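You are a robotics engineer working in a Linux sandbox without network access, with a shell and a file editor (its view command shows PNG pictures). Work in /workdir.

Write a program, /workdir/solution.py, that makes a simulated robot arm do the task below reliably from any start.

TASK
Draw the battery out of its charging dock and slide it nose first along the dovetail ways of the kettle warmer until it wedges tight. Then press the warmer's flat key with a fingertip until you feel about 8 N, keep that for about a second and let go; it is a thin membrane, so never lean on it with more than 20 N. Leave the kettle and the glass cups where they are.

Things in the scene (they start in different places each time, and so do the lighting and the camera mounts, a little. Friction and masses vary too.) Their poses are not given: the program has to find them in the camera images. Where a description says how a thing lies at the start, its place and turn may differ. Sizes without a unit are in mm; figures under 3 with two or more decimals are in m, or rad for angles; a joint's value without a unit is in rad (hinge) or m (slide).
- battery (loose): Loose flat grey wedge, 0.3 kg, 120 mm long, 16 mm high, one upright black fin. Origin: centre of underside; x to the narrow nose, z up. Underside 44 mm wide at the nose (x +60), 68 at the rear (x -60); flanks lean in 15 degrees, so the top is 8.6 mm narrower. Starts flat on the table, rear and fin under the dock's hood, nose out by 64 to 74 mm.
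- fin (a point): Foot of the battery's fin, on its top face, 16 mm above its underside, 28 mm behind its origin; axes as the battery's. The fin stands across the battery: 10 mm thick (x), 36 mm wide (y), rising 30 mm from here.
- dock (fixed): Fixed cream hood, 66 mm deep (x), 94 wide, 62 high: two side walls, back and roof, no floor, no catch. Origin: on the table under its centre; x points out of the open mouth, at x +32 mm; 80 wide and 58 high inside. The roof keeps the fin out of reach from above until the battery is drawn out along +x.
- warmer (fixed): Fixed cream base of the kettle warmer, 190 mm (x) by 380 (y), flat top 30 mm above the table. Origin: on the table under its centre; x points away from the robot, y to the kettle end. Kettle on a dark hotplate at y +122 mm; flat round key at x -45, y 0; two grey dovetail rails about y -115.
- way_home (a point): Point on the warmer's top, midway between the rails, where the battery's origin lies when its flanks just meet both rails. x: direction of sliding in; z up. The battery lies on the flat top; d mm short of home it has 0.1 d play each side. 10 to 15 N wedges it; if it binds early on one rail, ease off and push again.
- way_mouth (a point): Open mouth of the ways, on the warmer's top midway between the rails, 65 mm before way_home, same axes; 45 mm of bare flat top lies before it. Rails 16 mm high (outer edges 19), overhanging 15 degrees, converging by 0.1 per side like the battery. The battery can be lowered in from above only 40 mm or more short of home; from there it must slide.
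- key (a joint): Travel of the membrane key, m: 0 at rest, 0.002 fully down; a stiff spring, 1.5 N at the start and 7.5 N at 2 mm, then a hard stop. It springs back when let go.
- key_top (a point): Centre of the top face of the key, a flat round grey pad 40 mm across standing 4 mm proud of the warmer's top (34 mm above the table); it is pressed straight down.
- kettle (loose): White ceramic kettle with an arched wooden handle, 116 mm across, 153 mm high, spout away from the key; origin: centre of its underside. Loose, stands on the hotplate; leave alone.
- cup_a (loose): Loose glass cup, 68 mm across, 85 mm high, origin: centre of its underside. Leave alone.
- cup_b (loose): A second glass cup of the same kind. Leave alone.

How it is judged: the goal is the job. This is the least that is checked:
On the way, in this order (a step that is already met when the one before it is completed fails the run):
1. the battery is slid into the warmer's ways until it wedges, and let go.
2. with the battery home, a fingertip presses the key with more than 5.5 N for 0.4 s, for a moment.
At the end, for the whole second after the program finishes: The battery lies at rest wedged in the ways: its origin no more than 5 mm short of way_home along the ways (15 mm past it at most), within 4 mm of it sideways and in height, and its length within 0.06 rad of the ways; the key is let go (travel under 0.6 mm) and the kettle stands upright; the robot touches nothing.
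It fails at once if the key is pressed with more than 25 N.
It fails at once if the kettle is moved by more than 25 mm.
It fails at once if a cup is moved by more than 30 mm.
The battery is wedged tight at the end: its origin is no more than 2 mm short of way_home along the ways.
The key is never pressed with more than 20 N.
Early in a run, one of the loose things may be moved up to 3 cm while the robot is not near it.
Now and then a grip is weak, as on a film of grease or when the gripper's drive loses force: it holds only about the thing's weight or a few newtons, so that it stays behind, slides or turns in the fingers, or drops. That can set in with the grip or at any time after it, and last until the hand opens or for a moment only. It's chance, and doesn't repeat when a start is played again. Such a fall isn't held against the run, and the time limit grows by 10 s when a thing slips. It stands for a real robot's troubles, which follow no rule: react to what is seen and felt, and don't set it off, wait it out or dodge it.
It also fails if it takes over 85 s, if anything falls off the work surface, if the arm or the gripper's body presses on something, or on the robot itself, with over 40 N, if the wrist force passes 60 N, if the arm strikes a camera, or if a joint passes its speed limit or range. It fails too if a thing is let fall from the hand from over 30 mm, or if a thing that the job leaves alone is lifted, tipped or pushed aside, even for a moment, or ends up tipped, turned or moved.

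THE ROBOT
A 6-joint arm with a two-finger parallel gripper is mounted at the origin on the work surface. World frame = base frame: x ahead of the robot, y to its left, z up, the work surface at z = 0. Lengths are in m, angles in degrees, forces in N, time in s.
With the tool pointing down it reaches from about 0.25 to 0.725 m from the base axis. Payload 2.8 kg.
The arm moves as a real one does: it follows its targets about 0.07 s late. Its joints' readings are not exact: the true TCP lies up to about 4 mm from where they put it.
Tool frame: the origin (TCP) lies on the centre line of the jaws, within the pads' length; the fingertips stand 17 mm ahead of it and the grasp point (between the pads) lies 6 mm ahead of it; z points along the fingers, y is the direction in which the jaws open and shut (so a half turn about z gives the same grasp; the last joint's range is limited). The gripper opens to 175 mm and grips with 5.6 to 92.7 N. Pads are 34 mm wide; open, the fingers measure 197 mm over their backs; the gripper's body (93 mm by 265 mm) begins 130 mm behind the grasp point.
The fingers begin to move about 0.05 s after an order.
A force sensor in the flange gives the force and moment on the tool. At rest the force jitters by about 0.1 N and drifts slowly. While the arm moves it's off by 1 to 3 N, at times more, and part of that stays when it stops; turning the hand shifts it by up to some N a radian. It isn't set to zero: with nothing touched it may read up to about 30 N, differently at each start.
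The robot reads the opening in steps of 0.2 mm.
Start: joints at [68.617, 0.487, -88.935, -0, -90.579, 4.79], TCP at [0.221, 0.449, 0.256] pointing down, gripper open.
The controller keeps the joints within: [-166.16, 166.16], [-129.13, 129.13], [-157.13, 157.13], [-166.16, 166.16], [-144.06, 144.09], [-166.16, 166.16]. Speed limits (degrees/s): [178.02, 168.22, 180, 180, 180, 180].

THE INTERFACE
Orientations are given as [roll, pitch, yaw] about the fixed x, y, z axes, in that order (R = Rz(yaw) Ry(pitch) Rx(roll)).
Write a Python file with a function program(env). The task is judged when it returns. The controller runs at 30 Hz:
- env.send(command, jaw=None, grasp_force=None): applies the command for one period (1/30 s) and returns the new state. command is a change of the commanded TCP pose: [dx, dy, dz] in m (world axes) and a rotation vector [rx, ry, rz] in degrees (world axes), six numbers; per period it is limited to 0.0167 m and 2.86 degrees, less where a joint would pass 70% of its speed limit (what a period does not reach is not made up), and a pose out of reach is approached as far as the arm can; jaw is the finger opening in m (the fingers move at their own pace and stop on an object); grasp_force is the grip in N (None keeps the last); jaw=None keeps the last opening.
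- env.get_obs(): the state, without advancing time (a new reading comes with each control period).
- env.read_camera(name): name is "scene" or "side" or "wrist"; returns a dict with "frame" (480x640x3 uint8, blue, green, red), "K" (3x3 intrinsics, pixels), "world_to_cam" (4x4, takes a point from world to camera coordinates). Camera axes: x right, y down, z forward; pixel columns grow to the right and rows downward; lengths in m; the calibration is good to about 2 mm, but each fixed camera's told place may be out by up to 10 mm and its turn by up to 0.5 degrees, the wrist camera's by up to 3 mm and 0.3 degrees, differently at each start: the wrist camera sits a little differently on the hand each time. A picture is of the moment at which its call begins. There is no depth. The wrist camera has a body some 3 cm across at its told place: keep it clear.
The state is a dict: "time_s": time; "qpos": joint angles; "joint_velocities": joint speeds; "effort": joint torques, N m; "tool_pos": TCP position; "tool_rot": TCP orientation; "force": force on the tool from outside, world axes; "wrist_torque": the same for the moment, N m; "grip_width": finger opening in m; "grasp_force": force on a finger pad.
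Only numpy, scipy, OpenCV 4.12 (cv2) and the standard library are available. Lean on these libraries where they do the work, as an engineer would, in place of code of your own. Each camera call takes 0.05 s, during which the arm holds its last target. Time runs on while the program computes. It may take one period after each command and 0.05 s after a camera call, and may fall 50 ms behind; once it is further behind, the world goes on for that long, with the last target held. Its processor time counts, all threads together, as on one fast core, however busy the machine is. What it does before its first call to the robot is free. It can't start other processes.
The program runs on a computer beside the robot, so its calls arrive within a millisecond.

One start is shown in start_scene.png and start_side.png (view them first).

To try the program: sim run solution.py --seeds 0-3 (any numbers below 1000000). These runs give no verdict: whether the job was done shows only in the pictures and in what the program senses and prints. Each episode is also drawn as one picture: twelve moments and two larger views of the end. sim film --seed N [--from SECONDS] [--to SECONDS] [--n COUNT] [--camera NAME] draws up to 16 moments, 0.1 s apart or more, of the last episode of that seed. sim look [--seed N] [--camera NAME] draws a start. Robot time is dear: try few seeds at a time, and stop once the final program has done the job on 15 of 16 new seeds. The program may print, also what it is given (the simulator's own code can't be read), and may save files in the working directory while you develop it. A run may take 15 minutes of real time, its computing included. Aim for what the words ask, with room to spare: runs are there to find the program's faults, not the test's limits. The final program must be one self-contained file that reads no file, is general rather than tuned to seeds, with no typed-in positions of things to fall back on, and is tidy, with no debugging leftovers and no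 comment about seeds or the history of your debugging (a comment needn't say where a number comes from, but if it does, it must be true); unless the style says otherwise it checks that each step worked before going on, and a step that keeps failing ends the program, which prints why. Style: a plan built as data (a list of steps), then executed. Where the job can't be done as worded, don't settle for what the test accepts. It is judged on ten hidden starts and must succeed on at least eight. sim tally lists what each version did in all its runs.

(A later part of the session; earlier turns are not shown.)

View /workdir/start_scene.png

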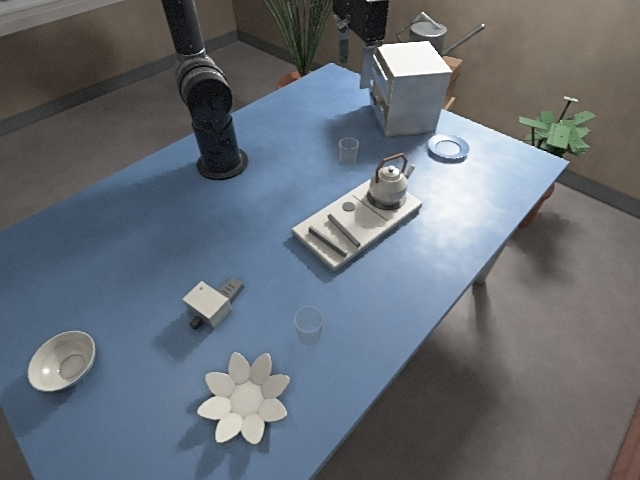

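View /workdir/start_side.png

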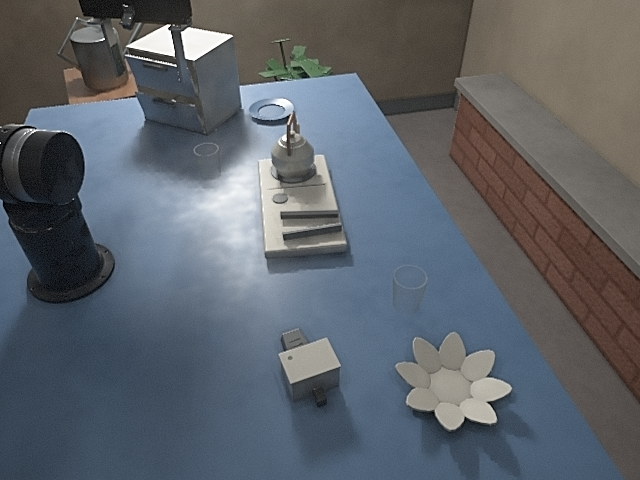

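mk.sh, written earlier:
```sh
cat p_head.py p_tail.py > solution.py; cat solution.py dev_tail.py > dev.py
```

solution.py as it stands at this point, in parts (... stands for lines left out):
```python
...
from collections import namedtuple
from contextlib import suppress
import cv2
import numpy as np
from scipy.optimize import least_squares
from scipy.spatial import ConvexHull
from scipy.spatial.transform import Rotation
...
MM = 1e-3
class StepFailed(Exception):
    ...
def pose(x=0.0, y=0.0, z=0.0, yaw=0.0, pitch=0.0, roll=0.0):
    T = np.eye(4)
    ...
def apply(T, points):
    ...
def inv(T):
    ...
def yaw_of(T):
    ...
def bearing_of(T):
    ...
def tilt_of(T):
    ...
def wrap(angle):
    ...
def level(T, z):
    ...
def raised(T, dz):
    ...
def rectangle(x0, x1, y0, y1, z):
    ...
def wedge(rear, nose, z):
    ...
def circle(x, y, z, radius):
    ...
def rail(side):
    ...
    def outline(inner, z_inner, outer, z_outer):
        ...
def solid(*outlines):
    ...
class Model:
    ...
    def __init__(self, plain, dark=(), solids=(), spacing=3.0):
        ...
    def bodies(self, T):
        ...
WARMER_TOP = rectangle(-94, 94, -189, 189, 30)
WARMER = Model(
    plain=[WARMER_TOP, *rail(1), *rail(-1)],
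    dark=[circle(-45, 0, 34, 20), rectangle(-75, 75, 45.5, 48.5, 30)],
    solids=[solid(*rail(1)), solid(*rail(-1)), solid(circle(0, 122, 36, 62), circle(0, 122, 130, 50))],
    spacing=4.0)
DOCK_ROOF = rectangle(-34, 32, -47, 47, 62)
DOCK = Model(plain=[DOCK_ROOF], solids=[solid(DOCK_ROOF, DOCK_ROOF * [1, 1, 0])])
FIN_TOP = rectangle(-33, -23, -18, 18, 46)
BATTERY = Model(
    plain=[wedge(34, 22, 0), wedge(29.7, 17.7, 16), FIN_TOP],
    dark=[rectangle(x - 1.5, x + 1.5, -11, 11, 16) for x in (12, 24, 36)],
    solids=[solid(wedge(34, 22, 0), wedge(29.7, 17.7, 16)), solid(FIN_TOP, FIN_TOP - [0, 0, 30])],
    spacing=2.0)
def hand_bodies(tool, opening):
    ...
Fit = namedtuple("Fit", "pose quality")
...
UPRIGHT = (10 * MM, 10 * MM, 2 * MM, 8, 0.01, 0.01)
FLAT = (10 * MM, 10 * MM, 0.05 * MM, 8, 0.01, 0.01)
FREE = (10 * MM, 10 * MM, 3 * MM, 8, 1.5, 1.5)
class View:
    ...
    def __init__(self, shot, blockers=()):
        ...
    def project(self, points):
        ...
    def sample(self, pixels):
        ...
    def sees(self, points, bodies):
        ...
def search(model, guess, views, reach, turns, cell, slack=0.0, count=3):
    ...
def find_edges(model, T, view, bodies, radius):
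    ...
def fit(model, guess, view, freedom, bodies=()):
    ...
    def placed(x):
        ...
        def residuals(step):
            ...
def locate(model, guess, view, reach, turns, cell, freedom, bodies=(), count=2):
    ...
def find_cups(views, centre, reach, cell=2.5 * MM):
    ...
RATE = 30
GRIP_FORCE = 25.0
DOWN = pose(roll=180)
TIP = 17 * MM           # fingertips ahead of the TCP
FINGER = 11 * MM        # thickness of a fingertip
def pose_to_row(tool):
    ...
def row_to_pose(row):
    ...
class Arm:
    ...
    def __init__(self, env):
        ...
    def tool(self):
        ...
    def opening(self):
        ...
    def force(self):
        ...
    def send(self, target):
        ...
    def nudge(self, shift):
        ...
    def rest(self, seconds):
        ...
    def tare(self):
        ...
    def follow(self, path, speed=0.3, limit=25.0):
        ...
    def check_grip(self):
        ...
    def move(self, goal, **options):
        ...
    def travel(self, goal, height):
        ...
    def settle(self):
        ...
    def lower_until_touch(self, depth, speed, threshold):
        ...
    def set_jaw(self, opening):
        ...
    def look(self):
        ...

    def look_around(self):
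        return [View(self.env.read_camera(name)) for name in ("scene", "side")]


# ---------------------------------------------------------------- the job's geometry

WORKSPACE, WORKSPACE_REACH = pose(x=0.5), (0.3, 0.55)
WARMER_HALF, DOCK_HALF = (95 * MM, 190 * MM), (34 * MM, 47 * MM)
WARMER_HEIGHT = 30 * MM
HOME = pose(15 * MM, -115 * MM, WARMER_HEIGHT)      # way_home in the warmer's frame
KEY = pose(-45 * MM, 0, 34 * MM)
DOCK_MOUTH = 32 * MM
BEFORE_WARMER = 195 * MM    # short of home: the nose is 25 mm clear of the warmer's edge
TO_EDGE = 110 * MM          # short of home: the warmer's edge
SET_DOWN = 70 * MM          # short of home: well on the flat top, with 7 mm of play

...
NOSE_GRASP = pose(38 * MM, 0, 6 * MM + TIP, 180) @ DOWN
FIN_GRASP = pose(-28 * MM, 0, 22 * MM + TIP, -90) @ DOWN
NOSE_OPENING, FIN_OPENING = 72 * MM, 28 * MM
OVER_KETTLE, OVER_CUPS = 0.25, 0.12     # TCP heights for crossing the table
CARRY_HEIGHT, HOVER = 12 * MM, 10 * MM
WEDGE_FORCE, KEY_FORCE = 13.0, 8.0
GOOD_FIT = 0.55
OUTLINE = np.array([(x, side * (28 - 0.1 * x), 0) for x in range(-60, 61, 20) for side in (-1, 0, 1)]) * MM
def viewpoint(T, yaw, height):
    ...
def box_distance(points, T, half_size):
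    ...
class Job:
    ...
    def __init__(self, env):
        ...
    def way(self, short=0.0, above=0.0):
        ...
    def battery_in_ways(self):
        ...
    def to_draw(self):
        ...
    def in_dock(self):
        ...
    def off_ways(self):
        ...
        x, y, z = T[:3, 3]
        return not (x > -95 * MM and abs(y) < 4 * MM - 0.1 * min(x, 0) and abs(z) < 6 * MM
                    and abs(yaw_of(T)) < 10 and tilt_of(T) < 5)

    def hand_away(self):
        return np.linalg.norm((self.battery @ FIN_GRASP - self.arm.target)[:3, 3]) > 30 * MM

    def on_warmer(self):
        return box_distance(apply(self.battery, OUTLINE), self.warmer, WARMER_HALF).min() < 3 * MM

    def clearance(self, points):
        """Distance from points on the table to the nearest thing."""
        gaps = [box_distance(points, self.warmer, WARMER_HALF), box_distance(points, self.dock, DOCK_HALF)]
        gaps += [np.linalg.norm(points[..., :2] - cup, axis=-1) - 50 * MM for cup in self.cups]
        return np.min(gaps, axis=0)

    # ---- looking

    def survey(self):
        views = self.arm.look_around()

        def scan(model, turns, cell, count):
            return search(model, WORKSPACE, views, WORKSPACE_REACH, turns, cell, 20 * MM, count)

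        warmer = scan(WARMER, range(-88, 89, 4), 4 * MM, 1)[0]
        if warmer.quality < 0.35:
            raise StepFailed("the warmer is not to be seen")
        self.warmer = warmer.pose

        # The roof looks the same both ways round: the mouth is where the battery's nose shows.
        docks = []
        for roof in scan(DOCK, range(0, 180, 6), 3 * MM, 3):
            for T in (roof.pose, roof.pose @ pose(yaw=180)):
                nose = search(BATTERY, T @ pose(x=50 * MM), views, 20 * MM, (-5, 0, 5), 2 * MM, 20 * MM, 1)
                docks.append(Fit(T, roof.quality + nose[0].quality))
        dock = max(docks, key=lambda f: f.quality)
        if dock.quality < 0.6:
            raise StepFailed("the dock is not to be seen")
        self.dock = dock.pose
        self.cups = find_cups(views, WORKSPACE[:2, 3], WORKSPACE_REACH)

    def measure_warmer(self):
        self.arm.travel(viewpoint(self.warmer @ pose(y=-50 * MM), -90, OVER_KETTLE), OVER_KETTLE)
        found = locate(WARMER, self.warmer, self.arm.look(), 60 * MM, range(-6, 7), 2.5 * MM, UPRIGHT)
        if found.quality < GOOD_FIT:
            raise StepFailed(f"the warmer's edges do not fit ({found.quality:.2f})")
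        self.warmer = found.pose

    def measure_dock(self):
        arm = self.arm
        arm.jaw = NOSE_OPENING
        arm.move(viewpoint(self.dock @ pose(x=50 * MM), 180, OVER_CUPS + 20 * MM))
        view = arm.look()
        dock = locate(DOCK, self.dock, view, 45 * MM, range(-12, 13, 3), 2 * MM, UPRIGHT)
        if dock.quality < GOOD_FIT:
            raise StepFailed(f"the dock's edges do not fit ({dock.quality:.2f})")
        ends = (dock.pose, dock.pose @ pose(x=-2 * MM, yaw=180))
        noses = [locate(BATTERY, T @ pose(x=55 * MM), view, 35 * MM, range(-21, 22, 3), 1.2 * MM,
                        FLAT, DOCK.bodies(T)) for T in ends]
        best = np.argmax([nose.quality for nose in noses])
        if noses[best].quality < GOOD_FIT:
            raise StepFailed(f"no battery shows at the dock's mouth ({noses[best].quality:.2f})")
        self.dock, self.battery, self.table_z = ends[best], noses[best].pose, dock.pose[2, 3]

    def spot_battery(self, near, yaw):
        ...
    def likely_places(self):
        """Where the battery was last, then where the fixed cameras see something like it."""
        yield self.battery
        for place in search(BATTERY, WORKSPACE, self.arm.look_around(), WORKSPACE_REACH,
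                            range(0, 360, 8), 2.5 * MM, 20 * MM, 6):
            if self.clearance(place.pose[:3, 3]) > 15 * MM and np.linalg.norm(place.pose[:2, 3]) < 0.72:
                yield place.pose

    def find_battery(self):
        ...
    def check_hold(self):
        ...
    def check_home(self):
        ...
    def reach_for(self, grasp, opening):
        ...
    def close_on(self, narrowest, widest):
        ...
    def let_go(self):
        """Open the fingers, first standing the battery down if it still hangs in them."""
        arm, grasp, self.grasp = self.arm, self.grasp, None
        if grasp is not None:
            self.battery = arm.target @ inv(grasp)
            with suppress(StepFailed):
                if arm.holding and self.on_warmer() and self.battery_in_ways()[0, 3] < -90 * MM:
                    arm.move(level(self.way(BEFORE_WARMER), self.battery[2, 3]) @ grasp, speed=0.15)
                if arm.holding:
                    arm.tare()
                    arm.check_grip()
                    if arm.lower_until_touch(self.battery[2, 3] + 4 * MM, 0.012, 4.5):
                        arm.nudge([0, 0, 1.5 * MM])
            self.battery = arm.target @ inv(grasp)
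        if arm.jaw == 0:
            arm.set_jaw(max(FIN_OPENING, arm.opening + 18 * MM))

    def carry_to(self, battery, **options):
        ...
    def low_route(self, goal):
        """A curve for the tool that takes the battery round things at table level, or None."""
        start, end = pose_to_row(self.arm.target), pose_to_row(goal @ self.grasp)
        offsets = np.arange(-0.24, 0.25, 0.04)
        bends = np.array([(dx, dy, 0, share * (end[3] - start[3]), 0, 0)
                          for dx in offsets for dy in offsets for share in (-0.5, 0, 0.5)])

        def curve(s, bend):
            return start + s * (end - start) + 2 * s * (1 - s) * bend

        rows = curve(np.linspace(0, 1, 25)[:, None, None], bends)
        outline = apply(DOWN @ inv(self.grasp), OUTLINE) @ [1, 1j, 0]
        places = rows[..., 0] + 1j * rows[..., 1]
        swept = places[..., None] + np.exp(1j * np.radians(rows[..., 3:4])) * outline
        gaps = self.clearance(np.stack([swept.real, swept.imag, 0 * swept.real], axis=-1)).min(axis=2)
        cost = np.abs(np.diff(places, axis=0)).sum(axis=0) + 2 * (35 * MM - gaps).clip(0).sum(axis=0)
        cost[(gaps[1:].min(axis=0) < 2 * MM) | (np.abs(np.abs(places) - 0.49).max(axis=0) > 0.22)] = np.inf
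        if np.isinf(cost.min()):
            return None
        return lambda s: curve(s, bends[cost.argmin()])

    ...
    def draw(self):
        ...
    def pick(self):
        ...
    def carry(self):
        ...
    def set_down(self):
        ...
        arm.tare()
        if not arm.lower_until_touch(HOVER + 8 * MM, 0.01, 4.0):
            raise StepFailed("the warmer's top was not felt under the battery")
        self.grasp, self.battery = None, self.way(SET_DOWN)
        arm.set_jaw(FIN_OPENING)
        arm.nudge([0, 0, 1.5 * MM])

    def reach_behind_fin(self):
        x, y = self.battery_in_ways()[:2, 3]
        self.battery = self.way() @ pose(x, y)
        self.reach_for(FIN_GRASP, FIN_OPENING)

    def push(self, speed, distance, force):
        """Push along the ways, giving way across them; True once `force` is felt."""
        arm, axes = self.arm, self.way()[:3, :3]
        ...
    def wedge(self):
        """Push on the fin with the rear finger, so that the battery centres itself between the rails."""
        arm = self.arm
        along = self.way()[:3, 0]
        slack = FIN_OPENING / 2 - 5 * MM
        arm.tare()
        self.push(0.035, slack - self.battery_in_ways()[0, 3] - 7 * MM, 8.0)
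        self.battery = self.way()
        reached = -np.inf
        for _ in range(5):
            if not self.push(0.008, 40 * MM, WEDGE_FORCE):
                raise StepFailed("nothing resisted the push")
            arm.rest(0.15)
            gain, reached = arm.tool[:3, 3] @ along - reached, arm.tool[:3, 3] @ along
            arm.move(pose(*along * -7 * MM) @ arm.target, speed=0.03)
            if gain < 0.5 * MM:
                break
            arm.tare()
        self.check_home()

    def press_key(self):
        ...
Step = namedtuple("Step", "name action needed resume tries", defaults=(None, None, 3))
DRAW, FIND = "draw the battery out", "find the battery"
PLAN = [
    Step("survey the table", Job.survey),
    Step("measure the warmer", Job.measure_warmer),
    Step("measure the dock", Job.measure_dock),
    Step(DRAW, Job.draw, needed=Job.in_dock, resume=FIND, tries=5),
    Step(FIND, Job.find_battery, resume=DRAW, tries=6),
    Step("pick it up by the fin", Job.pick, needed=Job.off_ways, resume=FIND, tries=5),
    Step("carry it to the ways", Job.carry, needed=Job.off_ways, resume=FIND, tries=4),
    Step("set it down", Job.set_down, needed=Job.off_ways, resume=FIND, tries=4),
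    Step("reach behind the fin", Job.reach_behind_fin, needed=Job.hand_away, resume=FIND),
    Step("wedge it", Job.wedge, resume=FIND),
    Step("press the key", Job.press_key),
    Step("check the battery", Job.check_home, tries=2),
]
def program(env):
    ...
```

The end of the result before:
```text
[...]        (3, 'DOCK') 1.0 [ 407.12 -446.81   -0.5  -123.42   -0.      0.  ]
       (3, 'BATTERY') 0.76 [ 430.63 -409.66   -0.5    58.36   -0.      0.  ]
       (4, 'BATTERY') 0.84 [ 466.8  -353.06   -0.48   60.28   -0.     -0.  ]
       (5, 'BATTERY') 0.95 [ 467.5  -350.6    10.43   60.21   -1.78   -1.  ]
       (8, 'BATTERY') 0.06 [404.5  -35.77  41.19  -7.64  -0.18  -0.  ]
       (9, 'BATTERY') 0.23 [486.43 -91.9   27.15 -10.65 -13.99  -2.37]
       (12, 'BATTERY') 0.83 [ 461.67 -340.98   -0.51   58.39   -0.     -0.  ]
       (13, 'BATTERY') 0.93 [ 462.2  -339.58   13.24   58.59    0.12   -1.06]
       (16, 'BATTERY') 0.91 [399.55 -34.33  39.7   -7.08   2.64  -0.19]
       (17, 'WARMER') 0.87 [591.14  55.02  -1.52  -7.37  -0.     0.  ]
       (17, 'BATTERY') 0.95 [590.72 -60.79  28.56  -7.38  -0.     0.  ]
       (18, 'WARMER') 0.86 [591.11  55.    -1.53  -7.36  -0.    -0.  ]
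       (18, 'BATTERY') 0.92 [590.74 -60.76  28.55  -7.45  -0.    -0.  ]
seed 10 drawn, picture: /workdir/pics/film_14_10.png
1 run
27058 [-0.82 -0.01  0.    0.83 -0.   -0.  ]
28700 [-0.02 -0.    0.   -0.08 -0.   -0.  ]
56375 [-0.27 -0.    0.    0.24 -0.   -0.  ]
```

```bash
cd /workdir; python3 - <<'E'
def rep(a,b):
    global s
    assert s.count(a)==1,a
    s=s.replace(a,b)
s=open('p_tail.py').read()
rep('''    def on_warmer(self):
        return box_distance(apply(self.battery, OUTLINE), self.warmer, WARMER_HALF).min() < 3 * MM
''','''    def on_warmer(self):
        return self.battery[2, 3] - self.table_z > 6 * MM

    def over_edge(self):
        """Whether the battery would come down partly on the warmer and partly on the table."""
        gap = box_distance(apply(self.battery, OUTLINE), self.warmer, WARMER_HALF).min()
        return gap < 3 * MM and self.battery_in_ways()[0, 3] < -90 * MM
''')
rep("if arm.holding and self.on_warmer() and self.battery_in_ways()[0, 3] < -90 * MM:","if arm.holding and self.over_edge():")
rep('''        cost[(gaps[1:].min(axis=0) < 2 * MM) | (np.abs(np.abs(places) - 0.49).max(axis=0) > 0.22)] = np.inf
''','''        cost[gaps.min(axis=0) < np.minimum(5 * MM, gaps[0])] = np.inf
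        cost[(np.abs(places).min(axis=0) < REACH[0]) | (np.abs(places).max(axis=0) > REACH[1])] = np.inf
''')
rep("np.linalg.norm(place.pose[:2, 3]) < 0.72","np.linalg.norm(place.pose[:2, 3]) < REACH[1]")
rep("TIP = 17","REACH = 0.26, 0.72      # from the base axis, tool pointing down\nTIP = 17")
rep("WORKSPACE, WORKSPACE_REACH = pose(x=0.5), (0.3, 0.55)","WORKSPACE, WORKSPACE_REACH = pose(x=0.5), (0.3, 0.55)     # the part of the table that is searched")
rep('''    def survey(self):
''','''    def survey(self):
        """Find the warmer, the dock and the cups roughly, with the fixed cameras."""
''')
rep('''    def measure_dock(self):
''','''    def measure_dock(self):
        """Measure the dock from above, and the battery at whichever end it sticks out."""
''')
rep('''    def reach_behind_fin(self):
''','''    def reach_behind_fin(self):
        """Put the open fingers round the fin, square to the ways."""
''')
rep('''        reached = -np.inf
''','''        # It may bind on one rail: ease off and push again until a push gains nothing.
        reached = -np.inf
''')
rep('''            if gain < 0.5 * MM:
                break
            arm.tare()
''','''            if gain < 0.5 * MM:
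                break
            arm.tare()
''')
rep("HOME = pose","HOME = pose")
open('p_tail.py','w').write(s)
E
sh mk.sh; sed -n '/the arm$/,$p' solution.py; awk 'length>115' solution.py; sim run solution.py --seeds 100-103
```

```text
# ---------------------------------------------------------------- the arm

RATE = 30
GRIP_FORCE = 25.0
DOWN = pose(roll=180)
REACH = 0.26, 0.72      # from the base axis, tool pointing down
TIP = 17 * MM           # fingertips ahead of the TCP
FINGER = 11 * MM        # thickness of a fingertip


def pose_to_row(tool):
    """Position and (yaw, pitch, roll) from upright, the yaw wound as the last joint allows."""
    yaw, pitch, roll = Rotation.from_matrix((tool @ DOWN)[:3, :3]).as_euler("ZYX", degrees=True)
    bearing = bearing_of(tool)
    return np.r_[tool[:3, 3], bearing + wrap(yaw - bearing), pitch, roll]


def row_to_pose(row):
    return pose(*row) @ DOWN


class Arm:
    """Smooth, force-guarded motion on top of the robot's 30 Hz increments."""

    def __init__(self, env):
        self.env = env
        self.state = env.get_obs()
        self.target = self.tool
        self.zero = np.array(self.state["force"])
        self.jaw = self.opening
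        self.holding = None     # least opening at which the thing in the jaws is still there

    @property
    def tool(self):
        return pose(*self.state["tool_pos"], *self.state["tool_rot"][::-1])

    @property
    def opening(self):
        return self.state["grip_width"]

    @property
    def force(self):
        return self.state["force"] - self.zero

    def send(self, target):
        turn = Rotation.from_matrix(target[:3, :3] @ self.target[:3, :3].T).as_rotvec(degrees=True)
        self.state = self.env.send(np.r_[target[:3, 3] - self.target[:3, 3], turn],
                                   jaw=self.jaw, grasp_force=GRIP_FORCE)
        self.target = target

    def nudge(self, shift):
        self.send(pose(*shift) @ self.target)

    def rest(self, seconds):
        """Hold still; returns the mean force."""
        forces = []
        for _ in range(round(seconds * RATE)):
            self.send(self.target)
            forces.append(self.force)
        return np.mean(forces, axis=0)

    def tare(self):
        self.rest(0.17)
        self.zero = self.zero + self.rest(0.17)

    def follow(self, path, speed=0.3, limit=25.0):
        """Run along path(s), s from 0 to 1, given as rows; stop on a knock or a lost grip."""
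        rates = np.diff([path(s) for s in np.linspace(0, 1, 21)], axis=0) * 20
        length, turn = (np.linalg.norm(part, axis=1).max() for part in (rates[:, :3], rates[:, 3:]))
        seconds = max(1.57 * length / speed, 1.57 * turn / 80, 2.2 * np.sqrt(length), 0.2)
        before, trail = self.state["force"], [self.target]
        for s in 0.5 - 0.5 * np.cos(np.linspace(0, np.pi, int(seconds * RATE) + 2)[1:]):
            self.send(row_to_pose(path(s)))
            trail.append(self.target)
            # Leaving a contact changes the force too, but towards its zero.
            if min(np.linalg.norm(self.state["force"] - before), np.linalg.norm(self.force)) > limit:
                for target in trail[-2:-7:-1]:
                    self.send(target)
                raise StepFailed("the hand ran into something")
            self.check_grip()

    def check_grip(self):
        if self.holding and self.opening < self.holding:
            self.holding = None
            raise StepFailed("the battery slipped in the fingers")

    def move(self, goal, **options):
        start, end = pose_to_row(self.target), pose_to_row(goal)
        self.follow(lambda s: start + s * (end - start), **options)

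    def travel(self, goal, height):
        """Go to a pose, crossing the table with the TCP no lower than `height`."""
        if self.target[2, 3] < height - MM:
            self.move(raised(self.target, height - self.target[2, 3]))
        self.move(raised(goal, max(0.0, height - goal[2, 3])))
        if goal[2, 3] < height - MM:
            self.move(goal)

    def settle(self):
        """Come to rest in free space and zero the force, making up any motion that was cut short."""
        for _ in range(3):
            self.tare()
            if np.linalg.norm(self.tool[:3, 3] - self.target[:3, 3]) < 5 * MM:
                return
            goal, self.target = self.target, self.tool
            self.move(goal)
        raise StepFailed("the arm cannot reach its target")

    def lower_until_touch(self, depth, speed, threshold):
        for _ in range(int(depth / speed * RATE)):
            self.nudge([0, 0, -speed / RATE])
            if self.force[2] > threshold:
                return True
            self.check_grip()
        return False

    def set_jaw(self, opening):
        """Move the fingers and wait until they arrive or stop."""
        self.jaw, self.holding = opening, None
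        self.rest(0.15)
        for _ in range(2 * RATE):
            last = self.opening
            self.rest(0.07)
            if abs(self.opening - last) < 0.3 * MM:
                break

    def look(self):
        self.settle()
        return View(self.env.read_camera("wrist"), hand_bodies(self.tool, self.opening))

    def look_around(self):
        return [View(self.env.read_camera(name)) for name in ("scene", "side")]


# ---------------------------------------------------------------- the job's geometry

WORKSPACE, WORKSPACE_REACH = pose(x=0.5), (0.3, 0.55)     # the part of the table that is searched
WARMER_HALF, DOCK_HALF = (95 * MM, 190 * MM), (34 * MM, 47 * MM)
WARMER_HEIGHT = 30 * MM
HOME = pose(15 * MM, -115 * MM, WARMER_HEIGHT)      # way_home in the warmer's frame
KEY = pose(-45 * MM, 0, 34 * MM)
DOCK_MOUTH = 32 * MM
BEFORE_WARMER = 195 * MM    # short of home: the nose is 25 mm clear of the warmer's edge
TO_EDGE = 110 * MM          # short of home: the warmer's edge
SET_DOWN = 70 * MM          # short of home: well on the flat top, with 7 mm of play

# Tool poses in the battery's frame.
NOSE_GRASP = pose(38 * MM, 0, 6 * MM + TIP, 180) @ DOWN
FIN_GRASP = pose(-28 * MM, 0, 22 * MM + TIP, -90) @ DOWN
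NOSE_OPENING, FIN_OPENING = 72 * MM, 28 * MM

OVER_KETTLE, OVER_CUPS = 0.25, 0.12     # TCP heights for crossing the table
CARRY_HEIGHT, HOVER = 12 * MM, 10 * MM
WEDGE_FORCE, KEY_FORCE = 13.0, 8.0
GOOD_FIT = 0.55

OUTLINE = np.array([(x, side * (28 - 0.1 * x), 0) for x in range(-60, 61, 20) for side in (-1, 0, 1)]) * MM


def viewpoint(T, yaw, height):
    """Tool pose that has the wrist camera about straight over the origin of T."""
    if abs(wrap(yaw_of(T) + yaw - bearing_of(T))) > 145:    # too near the last joint's limit
        yaw += 180
    return level(T, height) @ pose(yaw=yaw) @ pose(x=-50 * MM) @ DOWN


def box_distance(points, T, half_size):
    outside = np.abs(apply(inv(T), points)[..., :2]) - half_size
    return np.linalg.norm(outside.clip(0), axis=-1) + outside.max(axis=-1).clip(None, 0)


class Job:
    """What is known about the scene, and the steps that act on it."""

    def __init__(self, env):
        self.arm = Arm(env)
        self.warmer = self.dock = self.battery = None
        self.cups = []
        self.table_z = 0.0      # height at which the wrist camera sees the table
        self.grasp = None       # tool pose in the battery's frame while it is held by the fin

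    # ---- where the battery is

    def way(self, short=0.0, above=0.0):
        return self.warmer @ HOME @ pose(-short, 0, above)

    def battery_in_ways(self):
        """The battery's pose relative to way_home."""
        return inv(self.way()) @ self.battery

    def to_draw(self):
        """How much further the battery must slide for its rear to be clear of the hood."""
        x, y = (inv(self.dock) @ self.battery)[:2, 3]
        return DOCK_MOUTH + 60 * MM - x if abs(y) < 30 * MM and x > 0 else -np.inf

    def in_dock(self):
        return self.to_draw() > -4 * MM

    def off_ways(self):
        T = self.battery_in_ways()
        x, y, z = T[:3, 3]
        return not (x > -95 * MM and abs(y) < 4 * MM - 0.1 * min(x, 0) and abs(z) < 6 * MM
                    and abs(yaw_of(T)) < 10 and tilt_of(T) < 5)

    def hand_away(self):
        return np.linalg.norm((self.battery @ FIN_GRASP - self.arm.target)[:3, 3]) > 30 * MM

    def on_warmer(self):
        return self.battery[2, 3] - self.table_z > 6 * MM

    def over_edge(self):
        """Whether the battery would come down partly on the warmer and partly on the table."""
        gap = box_distance(apply(self.battery, OUTLINE), self.warmer, WARMER_HALF).min()
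        return gap < 3 * MM and self.battery_in_ways()[0, 3] < -90 * MM

    def clearance(self, points):
        """Distance from points on the table to the nearest thing."""
        gaps = [box_distance(points, self.warmer, WARMER_HALF), box_distance(points, self.dock, DOCK_HALF)]
        gaps += [np.linalg.norm(points[..., :2] - cup, axis=-1) - 50 * MM for cup in self.cups]
        return np.min(gaps, axis=0)

    # ---- looking

    def survey(self):
        """Find the warmer, the dock and the cups roughly, with the fixed cameras."""
        views = self.arm.look_around()

        def scan(model, turns, cell, count):
            return search(model, WORKSPACE, views, WORKSPACE_REACH, turns, cell, 20 * MM, count)

        warmer = scan(WARMER, range(-88, 89, 4), 4 * MM, 1)[0]
        if warmer.quality < 0.35:
            raise StepFailed("the warmer is not to be seen")
        self.warmer = warmer.pose

        # The roof looks the same both ways round: the mouth is where the battery's nose shows.
        docks = []
        for roof in scan(DOCK, range(0, 180, 6), 3 * MM, 3):
            for T in (roof.pose, roof.pose @ pose(yaw=180)):
                nose = search(BATTERY, T @ pose(x=50 * MM), views, 20 * MM, (-5, 0, 5), 2 * MM, 20 * MM, 1)
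                docks.append(Fit(T, roof.quality + nose[0].quality))
        dock = max(docks, key=lambda f: f.quality)
        if dock.quality < 0.6:
            raise StepFailed("the dock is not to be seen")
        self.dock = dock.pose
        self.cups = find_cups(views, WORKSPACE[:2, 3], WORKSPACE_REACH)

    def measure_warmer(self):
        self.arm.travel(viewpoint(self.warmer @ pose(y=-50 * MM), -90, OVER_KETTLE), OVER_KETTLE)
        found = locate(WARMER, self.warmer, self.arm.look(), 60 * MM, range(-6, 7), 2.5 * MM, UPRIGHT)
        if found.quality < GOOD_FIT:
            raise StepFailed(f"the warmer's edges do not fit ({found.quality:.2f})")
        self.warmer = found.pose

    def measure_dock(self):
        """Measure the dock from above, and the battery at whichever end it sticks out."""
        arm = self.arm
        arm.jaw = NOSE_OPENING
        arm.move(viewpoint(self.dock @ pose(x=50 * MM), 180, OVER_CUPS + 20 * MM))
        view = arm.look()
        dock = locate(DOCK, self.dock, view, 45 * MM, range(-12, 13, 3), 2 * MM, UPRIGHT)
        if dock.quality < GOOD_FIT:
            raise StepFailed(f"the dock's edges do not fit ({dock.quality:.2f})")
        ends = (dock.pose, dock.pose @ pose(x=-2 * MM, yaw=180))
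        noses = [locate(BATTERY, T @ pose(x=55 * MM), view, 35 * MM, range(-21, 22, 3), 1.2 * MM,
                        FLAT, DOCK.bodies(T)) for T in ends]
        best = np.argmax([nose.quality for nose in noses])
        if noses[best].quality < GOOD_FIT:
            raise StepFailed(f"no battery shows at the dock's mouth ({noses[best].quality:.2f})")
        self.dock, self.battery, self.table_z = ends[best], noses[best].pose, dock.pose[2, 3]

    def spot_battery(self, near, yaw):
        """Look from above for the battery: on the table, on the warmer or leaning on its edge."""
        self.arm.travel(viewpoint(near, yaw, OVER_CUPS), OVER_CUPS)
        view = self.arm.look()
        bodies = DOCK.bodies(self.dock) + WARMER.bodies(self.warmer)
        supports = [level(near, self.table_z)]
        if box_distance(near[:3, 3], self.warmer, WARMER_HALF) < 0.1:
            supports.append(level(near, self.way()[2, 3]))
            supports += [self.way(TO_EDGE) @ pose(pitch=-slope) @ pose(x=-30 * MM) for slope in (15, 22, 29)]
        fits = [locate(BATTERY, T, view, 70 * MM, range(-60, 61, 4), 1.5 * MM,
                       FREE if tilt_of(T) > 1 else FLAT, bodies) for T in supports]
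        return max(fits, key=lambda f: f.quality)

    def likely_places(self):
        """Where the battery was last, then where the fixed cameras see something like it."""
        yield self.battery
        for place in search(BATTERY, WORKSPACE, self.arm.look_around(), WORKSPACE_REACH,
                            range(0, 360, 8), 2.5 * MM, 20 * MM, 6):
            if self.clearance(place.pose[:3, 3]) > 15 * MM and np.linalg.norm(place.pose[:2, 3]) < REACH[1]:
                yield place.pose

    def find_battery(self):
        """Let go of the battery if it is held, and see that it lies clear of the dock."""
        self.let_go()
        yaw = 180 if self.in_dock() else -90    # as for the grasp that should come next
        for place in self.likely_places():
            found = self.spot_battery(place, yaw)
            if found.quality >= GOOD_FIT:
                self.battery = found.pose
                break
        else:
            raise StepFailed("the battery is not to be seen")
        if self.in_dock():
            raise StepFailed("the battery is still under the hood")

    def check_hold(self):
        """See how the battery hangs in the fingers."""
        view = self.arm.look()
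        expected = raised(self.arm.tool @ inv(self.grasp), self.table_z)
        found = fit(BATTERY, expected, view, FREE)
        slip = inv(expected) @ found.pose
        if found.quality < GOOD_FIT or np.linalg.norm(slip[:3, 3]) > 7 * MM or tilt_of(slip) > 5:
            raise StepFailed("the battery has shifted in the fingers")
        self.grasp = inv(level(slip, 0)) @ self.grasp

    def check_home(self):
        """Measure the battery against the rails, both in one picture."""
        self.arm.travel(viewpoint(self.way(), -90, OVER_CUPS + 20 * MM), OVER_CUPS)
        view = self.arm.look()
        warmer = fit(WARMER, self.warmer, view, UPRIGHT, BATTERY.bodies(self.battery))
        if warmer.quality >= GOOD_FIT:
            self.warmer = warmer.pose
        found = locate(BATTERY, self.way(10 * MM), view, (30 * MM, 5 * MM), (-2, 0, 2), 1.2 * MM, FLAT,
                       WARMER.bodies(self.warmer))
        if found.quality < GOOD_FIT:
            raise StepFailed("the battery does not show between the rails")
        self.battery = found.pose
        short = -self.battery_in_ways()[0, 3]
        if short > 2 * MM or self.off_ways():
            raise StepFailed(f"the battery is {short / MM:.1f} mm short of home")
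        print(f"battery seen {-short / MM:+.1f} mm from home")

    # ---- handling

    def reach_for(self, grasp, opening):
        """Bring the open fingers down round a part of the battery."""
        arm = self.arm
        goal = raised(self.battery, -self.table_z) @ grasp
        arm.jaw = opening
        arm.travel(goal @ pose(z=-60 * MM), goal[2, 3] + 50 * MM)
        arm.settle()
        arm.move(goal, speed=0.08, limit=10)
        arm.rest(0.2)

    def close_on(self, narrowest, widest):
        self.arm.set_jaw(0.0)
        if not narrowest < self.arm.opening < widest:
            raise StepFailed(f"the fingers closed to {self.arm.opening / MM:.1f} mm")
        self.arm.holding = self.arm.opening - 2.5 * MM

    def let_go(self):
        """Open the fingers, first standing the battery down if it still hangs in them."""
        arm, grasp, self.grasp = self.arm, self.grasp, None
        if grasp is not None:
            self.battery = arm.target @ inv(grasp)
            with suppress(StepFailed):
                if arm.holding and self.over_edge():
                    arm.move(level(self.way(BEFORE_WARMER), self.battery[2, 3]) @ grasp, speed=0.15)
                if arm.holding:
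                    arm.tare()
                    arm.check_grip()
                    if arm.lower_until_touch(self.battery[2, 3] + 4 * MM, 0.012, 4.5):
                        arm.nudge([0, 0, 1.5 * MM])
            self.battery = arm.target @ inv(grasp)
        if arm.jaw == 0:
            arm.set_jaw(max(FIN_OPENING, arm.opening + 18 * MM))

    def carry_to(self, battery, **options):
        self.arm.move(battery @ self.grasp, **options)

    def low_route(self, goal):
        """A curve for the tool that takes the battery round things at table level, or None."""
        start, end = pose_to_row(self.arm.target), pose_to_row(goal @ self.grasp)
        offsets = np.arange(-0.24, 0.25, 0.04)
        bends = np.array([(dx, dy, 0, share * (end[3] - start[3]), 0, 0)
                          for dx in offsets for dy in offsets for share in (-0.5, 0, 0.5)])

        def curve(s, bend):
            return start + s * (end - start) + 2 * s * (1 - s) * bend

        rows = curve(np.linspace(0, 1, 25)[:, None, None], bends)
        outline = apply(DOWN @ inv(self.grasp), OUTLINE) @ [1, 1j, 0]
        places = rows[..., 0] + 1j * rows[..., 1]
        swept = places[..., None] + np.exp(1j * np.radians(rows[..., 3:4])) * outline
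        gaps = self.clearance(np.stack([swept.real, swept.imag, 0 * swept.real], axis=-1)).min(axis=2)
        cost = np.abs(np.diff(places, axis=0)).sum(axis=0) + 2 * (35 * MM - gaps).clip(0).sum(axis=0)
        cost[gaps.min(axis=0) < np.minimum(5 * MM, gaps[0])] = np.inf
        cost[(np.abs(places).min(axis=0) < REACH[0]) | (np.abs(places).max(axis=0) > REACH[1])] = np.inf
        if np.isinf(cost.min()):
            return None
        return lambda s: curve(s, bends[cost.argmin()])

    # ---- the work

    def draw(self):
        """Pinch the nose by its flanks and slide the battery out of the dock."""
        arm = self.arm
        self.reach_for(NOSE_GRASP, NOSE_OPENING)
        self.close_on(38 * MM, 60 * MM)
        arm.move(raised(arm.target, 3 * MM))    # so that the hand cannot jam it against the table
        pull = pose(*self.dock[:3, 0] * (self.to_draw() + 14 * MM))
        arm.move(pull @ arm.target, speed=0.08)
        arm.move(raised(arm.target, -2 * MM))
        self.battery = pull @ self.battery
        arm.set_jaw(arm.opening + 14 * MM)

    def pick(self):
        """Take the battery by its fin and lift it just clear."""
        self.reach_for(FIN_GRASP, FIN_OPENING)
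        self.close_on(7 * MM, 14 * MM)
        height = WARMER_HEIGHT + HOVER if self.on_warmer() else CARRY_HEIGHT
        self.grasp = FIN_GRASP
        held = self.arm.target @ inv(self.grasp)
        if tilt_of(held) > 3:
            self.carry_to(raised(held, HOVER), speed=0.05)
        self.carry_to(level(held, height), speed=0.08)
        self.check_hold()

    def carry(self):
        """Bring the battery before the ways, nose first and just above the warmer's top."""
        ready = level(self.way(BEFORE_WARMER), WARMER_HEIGHT + HOVER)
        if not self.on_warmer():
            self.cups += find_cups(self.arm.look_around(), WORKSPACE[:2, 3], WORKSPACE_REACH)
            route = self.low_route(level(ready, CARRY_HEIGHT))
            if route:
                self.arm.follow(route, speed=0.25)
            else:
                self.carry_to(level(self.battery, 0.1))
                self.carry_to(level(ready, 0.1))
        self.carry_to(ready, speed=0.12)
        self.check_hold()

    def set_down(self):
        """Enter the mouth of the ways, stand the battery on the flat top and loosen the fingers."""
        arm = self.arm
        self.carry_to(level(self.way(SET_DOWN), WARMER_HEIGHT + HOVER), speed=0.12, limit=10)
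        arm.tare()
        if not arm.lower_until_touch(HOVER + 8 * MM, 0.01, 4.0):
            raise StepFailed("the warmer's top was not felt under the battery")
        self.grasp, self.battery = None, self.way(SET_DOWN)
        arm.set_jaw(FIN_OPENING)
        arm.nudge([0, 0, 1.5 * MM])

    def reach_behind_fin(self):
        """Put the open fingers round the fin, square to the ways."""
        x, y = self.battery_in_ways()[:2, 3]
        self.battery = self.way() @ pose(x, y)
        self.reach_for(FIN_GRASP, FIN_OPENING)

    def push(self, speed, distance, force):
        """Push along the ways, giving way across them; True once `force` is felt."""
        arm, axes = self.arm, self.way()[:3, :3]
        while distance > 0:
            felt = arm.force @ axes
            if -felt[0] > force:
                return True
            step = speed / RATE * np.clip((force + felt[0]) / 8, 0.3, 1)
            give = np.clip((felt[1:] - felt[1:].clip(-2, 2)) * 0.02 * MM, -0.15 * MM, 0.15 * MM)
            arm.nudge(axes @ [step, *give])
            distance -= step
        return False

    def wedge(self):
        """Push on the fin with the rear finger, so that the battery centres itself between the rails."""
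        arm = self.arm
        along = self.way()[:3, 0]
        slack = FIN_OPENING / 2 - 5 * MM
        arm.tare()
        self.push(0.035, slack - self.battery_in_ways()[0, 3] - 7 * MM, 8.0)
        self.battery = self.way()
        # It may bind on one rail: ease off and push again until a push gains nothing.
        reached = -np.inf
        for _ in range(5):
            if not self.push(0.008, 40 * MM, WEDGE_FORCE):
                raise StepFailed("nothing resisted the push")
            arm.rest(0.15)
            gain, reached = arm.tool[:3, 3] @ along - reached, arm.tool[:3, 3] @ along
            arm.move(pose(*along * -7 * MM) @ arm.target, speed=0.03)
            if gain < 0.5 * MM:
                break
            arm.tare()
        self.check_home()

    def press_key(self):
        """Press with one fingertip; the other finger hangs beyond the warmer's edge."""
        arm = self.arm
        arm.jaw = 50 * MM
        over = level(self.warmer @ KEY, KEY[2, 3] + TIP) @ pose(-(arm.jaw + FINGER) / 2, yaw=-90) @ DOWN
        arm.travel(raised(over, 30 * MM), OVER_CUPS)
        arm.move(raised(over, 8 * MM), speed=0.05, limit=8)
        arm.tare()
        try:
            if not arm.lower_until_touch(15 * MM, 0.005, 1.5):
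                raise StepFailed("the key was not felt")
            felt = []
            for _ in range(5 * RATE):
                error = KEY_FORCE - arm.force[2]
                arm.nudge([0, 0, -np.clip(error * 0.025 * MM, -0.5 * MM, 0.12 * MM)])
                held = abs(error) < (2.0 if felt else 0.7)
                felt = felt + [arm.force[2]] if held else []
                if len(felt) >= RATE:
                    print(f"key held at {np.mean(felt):.1f} N for {len(felt) / RATE:.1f} s")
                    return
            raise StepFailed("the force on the key did not steady")
        finally:
            arm.move(raised(over, 30 * MM), speed=0.1)


# ---------------------------------------------------------------- the plan

# A step runs if `needed` says so. When it fails, the plan goes on from the step
# named in `resume` (or repeats it), until it has failed `tries` times.
Step = namedtuple("Step", "name action needed resume tries", defaults=(None, None, 3))

DRAW, FIND = "draw the battery out", "find the battery"
PLAN = [
    Step("survey the table", Job.survey),
    Step("measure the warmer", Job.measure_warmer),
    Step("measure the dock", Job.measure_dock),
    Step(DRAW, Job.draw, needed=Job.in_dock, resume=FIND, tries=5),
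    Step(FIND, Job.find_battery, resume=DRAW, tries=6),
    Step("pick it up by the fin", Job.pick, needed=Job.off_ways, resume=FIND, tries=5),
    Step("carry it to the ways", Job.carry, needed=Job.off_ways, resume=FIND, tries=4),
    Step("set it down", Job.set_down, needed=Job.off_ways, resume=FIND, tries=4),
    Step("reach behind the fin", Job.reach_behind_fin, needed=Job.hand_away, resume=FIND),
    Step("wedge it", Job.wedge, resume=FIND),
    Step("press the key", Job.press_key),
    Step("check the battery", Job.check_home, tries=2),
]


def program(env):
    job = Job(env)
    names = [step.name for step in PLAN]
    failures = dict.fromkeys(names, 0)
    index = 0
    while index < len(PLAN):
        step = PLAN[index]
        try:
            if step.needed is None or step.needed(job):
                print(f"{job.arm.state['time_s']:5.1f} s  {step.name}")
                step.action(job)
            index += 1
        except StepFailed as problem:
            failures[step.name] += 1
            print(f"'{step.name}' failed: {problem}")
            if failures[step.name] >= step.tries:
                print(f"giving up: '{step.name}' failed {step.tries} times")
                return
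            index = names.index(step.resume or step.name)
    print("done")
seed 100: ran (46.19 s, 0.47 s of it while the program computed)
  peaks (forces smoothed over 0.04 s; joint_speed as a share of its limit): {'wrist_N': 14.76, 'joint_speed': 0.47}
  printed:
      0.0 s  survey the table
      0.0 s  measure the warmer
      4.0 s  measure the dock
      7.4 s  draw the battery out
     12.2 s  find the battery
     15.0 s  pick it up by the fin
     18.2 s  carry it to the ways
     24.9 s  set it down
     28.5 s  wedge it
    battery seen -0.3 mm from home
     37.1 s  press the key
    key held at 7.8 N for 1.0 s
     43.3 s  check the battery
    battery seen -0.4 mm from home
    done
seed 101: ran (52.26 s, 0.82 s of it while the program computed)
  peaks (forces smoothed over 0.04 s; joint_speed as a share of its limit): {'wrist_N': 15.52, 'joint_speed': 0.47}
  printed:
      0.0 s  survey the table
      0.0 s  measure the warmer
      3.7 s  measure the dock
      6.0 s  draw the battery out
     10.9 s  find the battery
     13.7 s  pick it up by the fin
     16.9 s  carry it to the ways
     21.9 s  set it down
     25.4 s  wedge it
    'wedge it' failed: nothing resisted the push
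     31.3 s  find the battery
     32.7 s  reach behind the fin
     35.5 s  wedge it
    battery seen -0.4 mm from home
     43.1 s  press the key
    key held at 7.9 N for 1.0 s
     49.3 s  check the battery
    battery seen -0.4 mm from home
    done
seed 102: ran (44.77 s, 0.42 s of it while the program computed)
  peaks (forces smoothed over 0.04 s; joint_speed as a share of its limit): {'wrist_N': 14.21, 'joint_speed': 0.46}
  printed:
      0.0 s  survey the table
      0.0 s  measure the warmer
      3.8 s  measure the dock
      6.9 s  draw the battery out
     11.7 s  find the battery
     14.5 s  pick it up by the fin
     17.7 s  carry it to the ways
     23.3 s  set it down
     26.9 s  wedge it
    battery seen -0.4 mm from home
     35.5 s  press the key
    key held at 7.8 N for 1.0 s
     41.9 s  check the battery
    battery seen -0.4 mm from home
    done
seed 103: ran (43.09 s, 0.47 s of it while the program computed)
  peaks (forces smoothed over 0.04 s; joint_speed as a share of its limit): {'wrist_N': 14.09, 'joint_speed': 0.47}
  printed:
      0.0 s  survey the table
      0.0 s  measure the warmer
      3.8 s  measure the dock
      6.4 s  draw the battery out
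     11.3 s  find the battery
     14.2 s  pick it up by the fin
     17.4 s  carry it to the ways
     21.8 s  set it down
     25.4 s  wedge it
    battery seen -0.4 mm from home
     33.9 s  press the key
    key held at 7.8 N for 1.0 s
     40.2 s  check the battery
    battery seen -0.4 mm from home
    done
seed 100 drawn, picture: /workdir/pics/film_18_100.png
seed 101 drawn, picture: /workdir/pics/film_18_101.png
seed 102 drawn, picture: /workdir/pics/film_18_102.png
seed 103 drawn, picture: /workdir/pics/film_18_103.png
4 run
```

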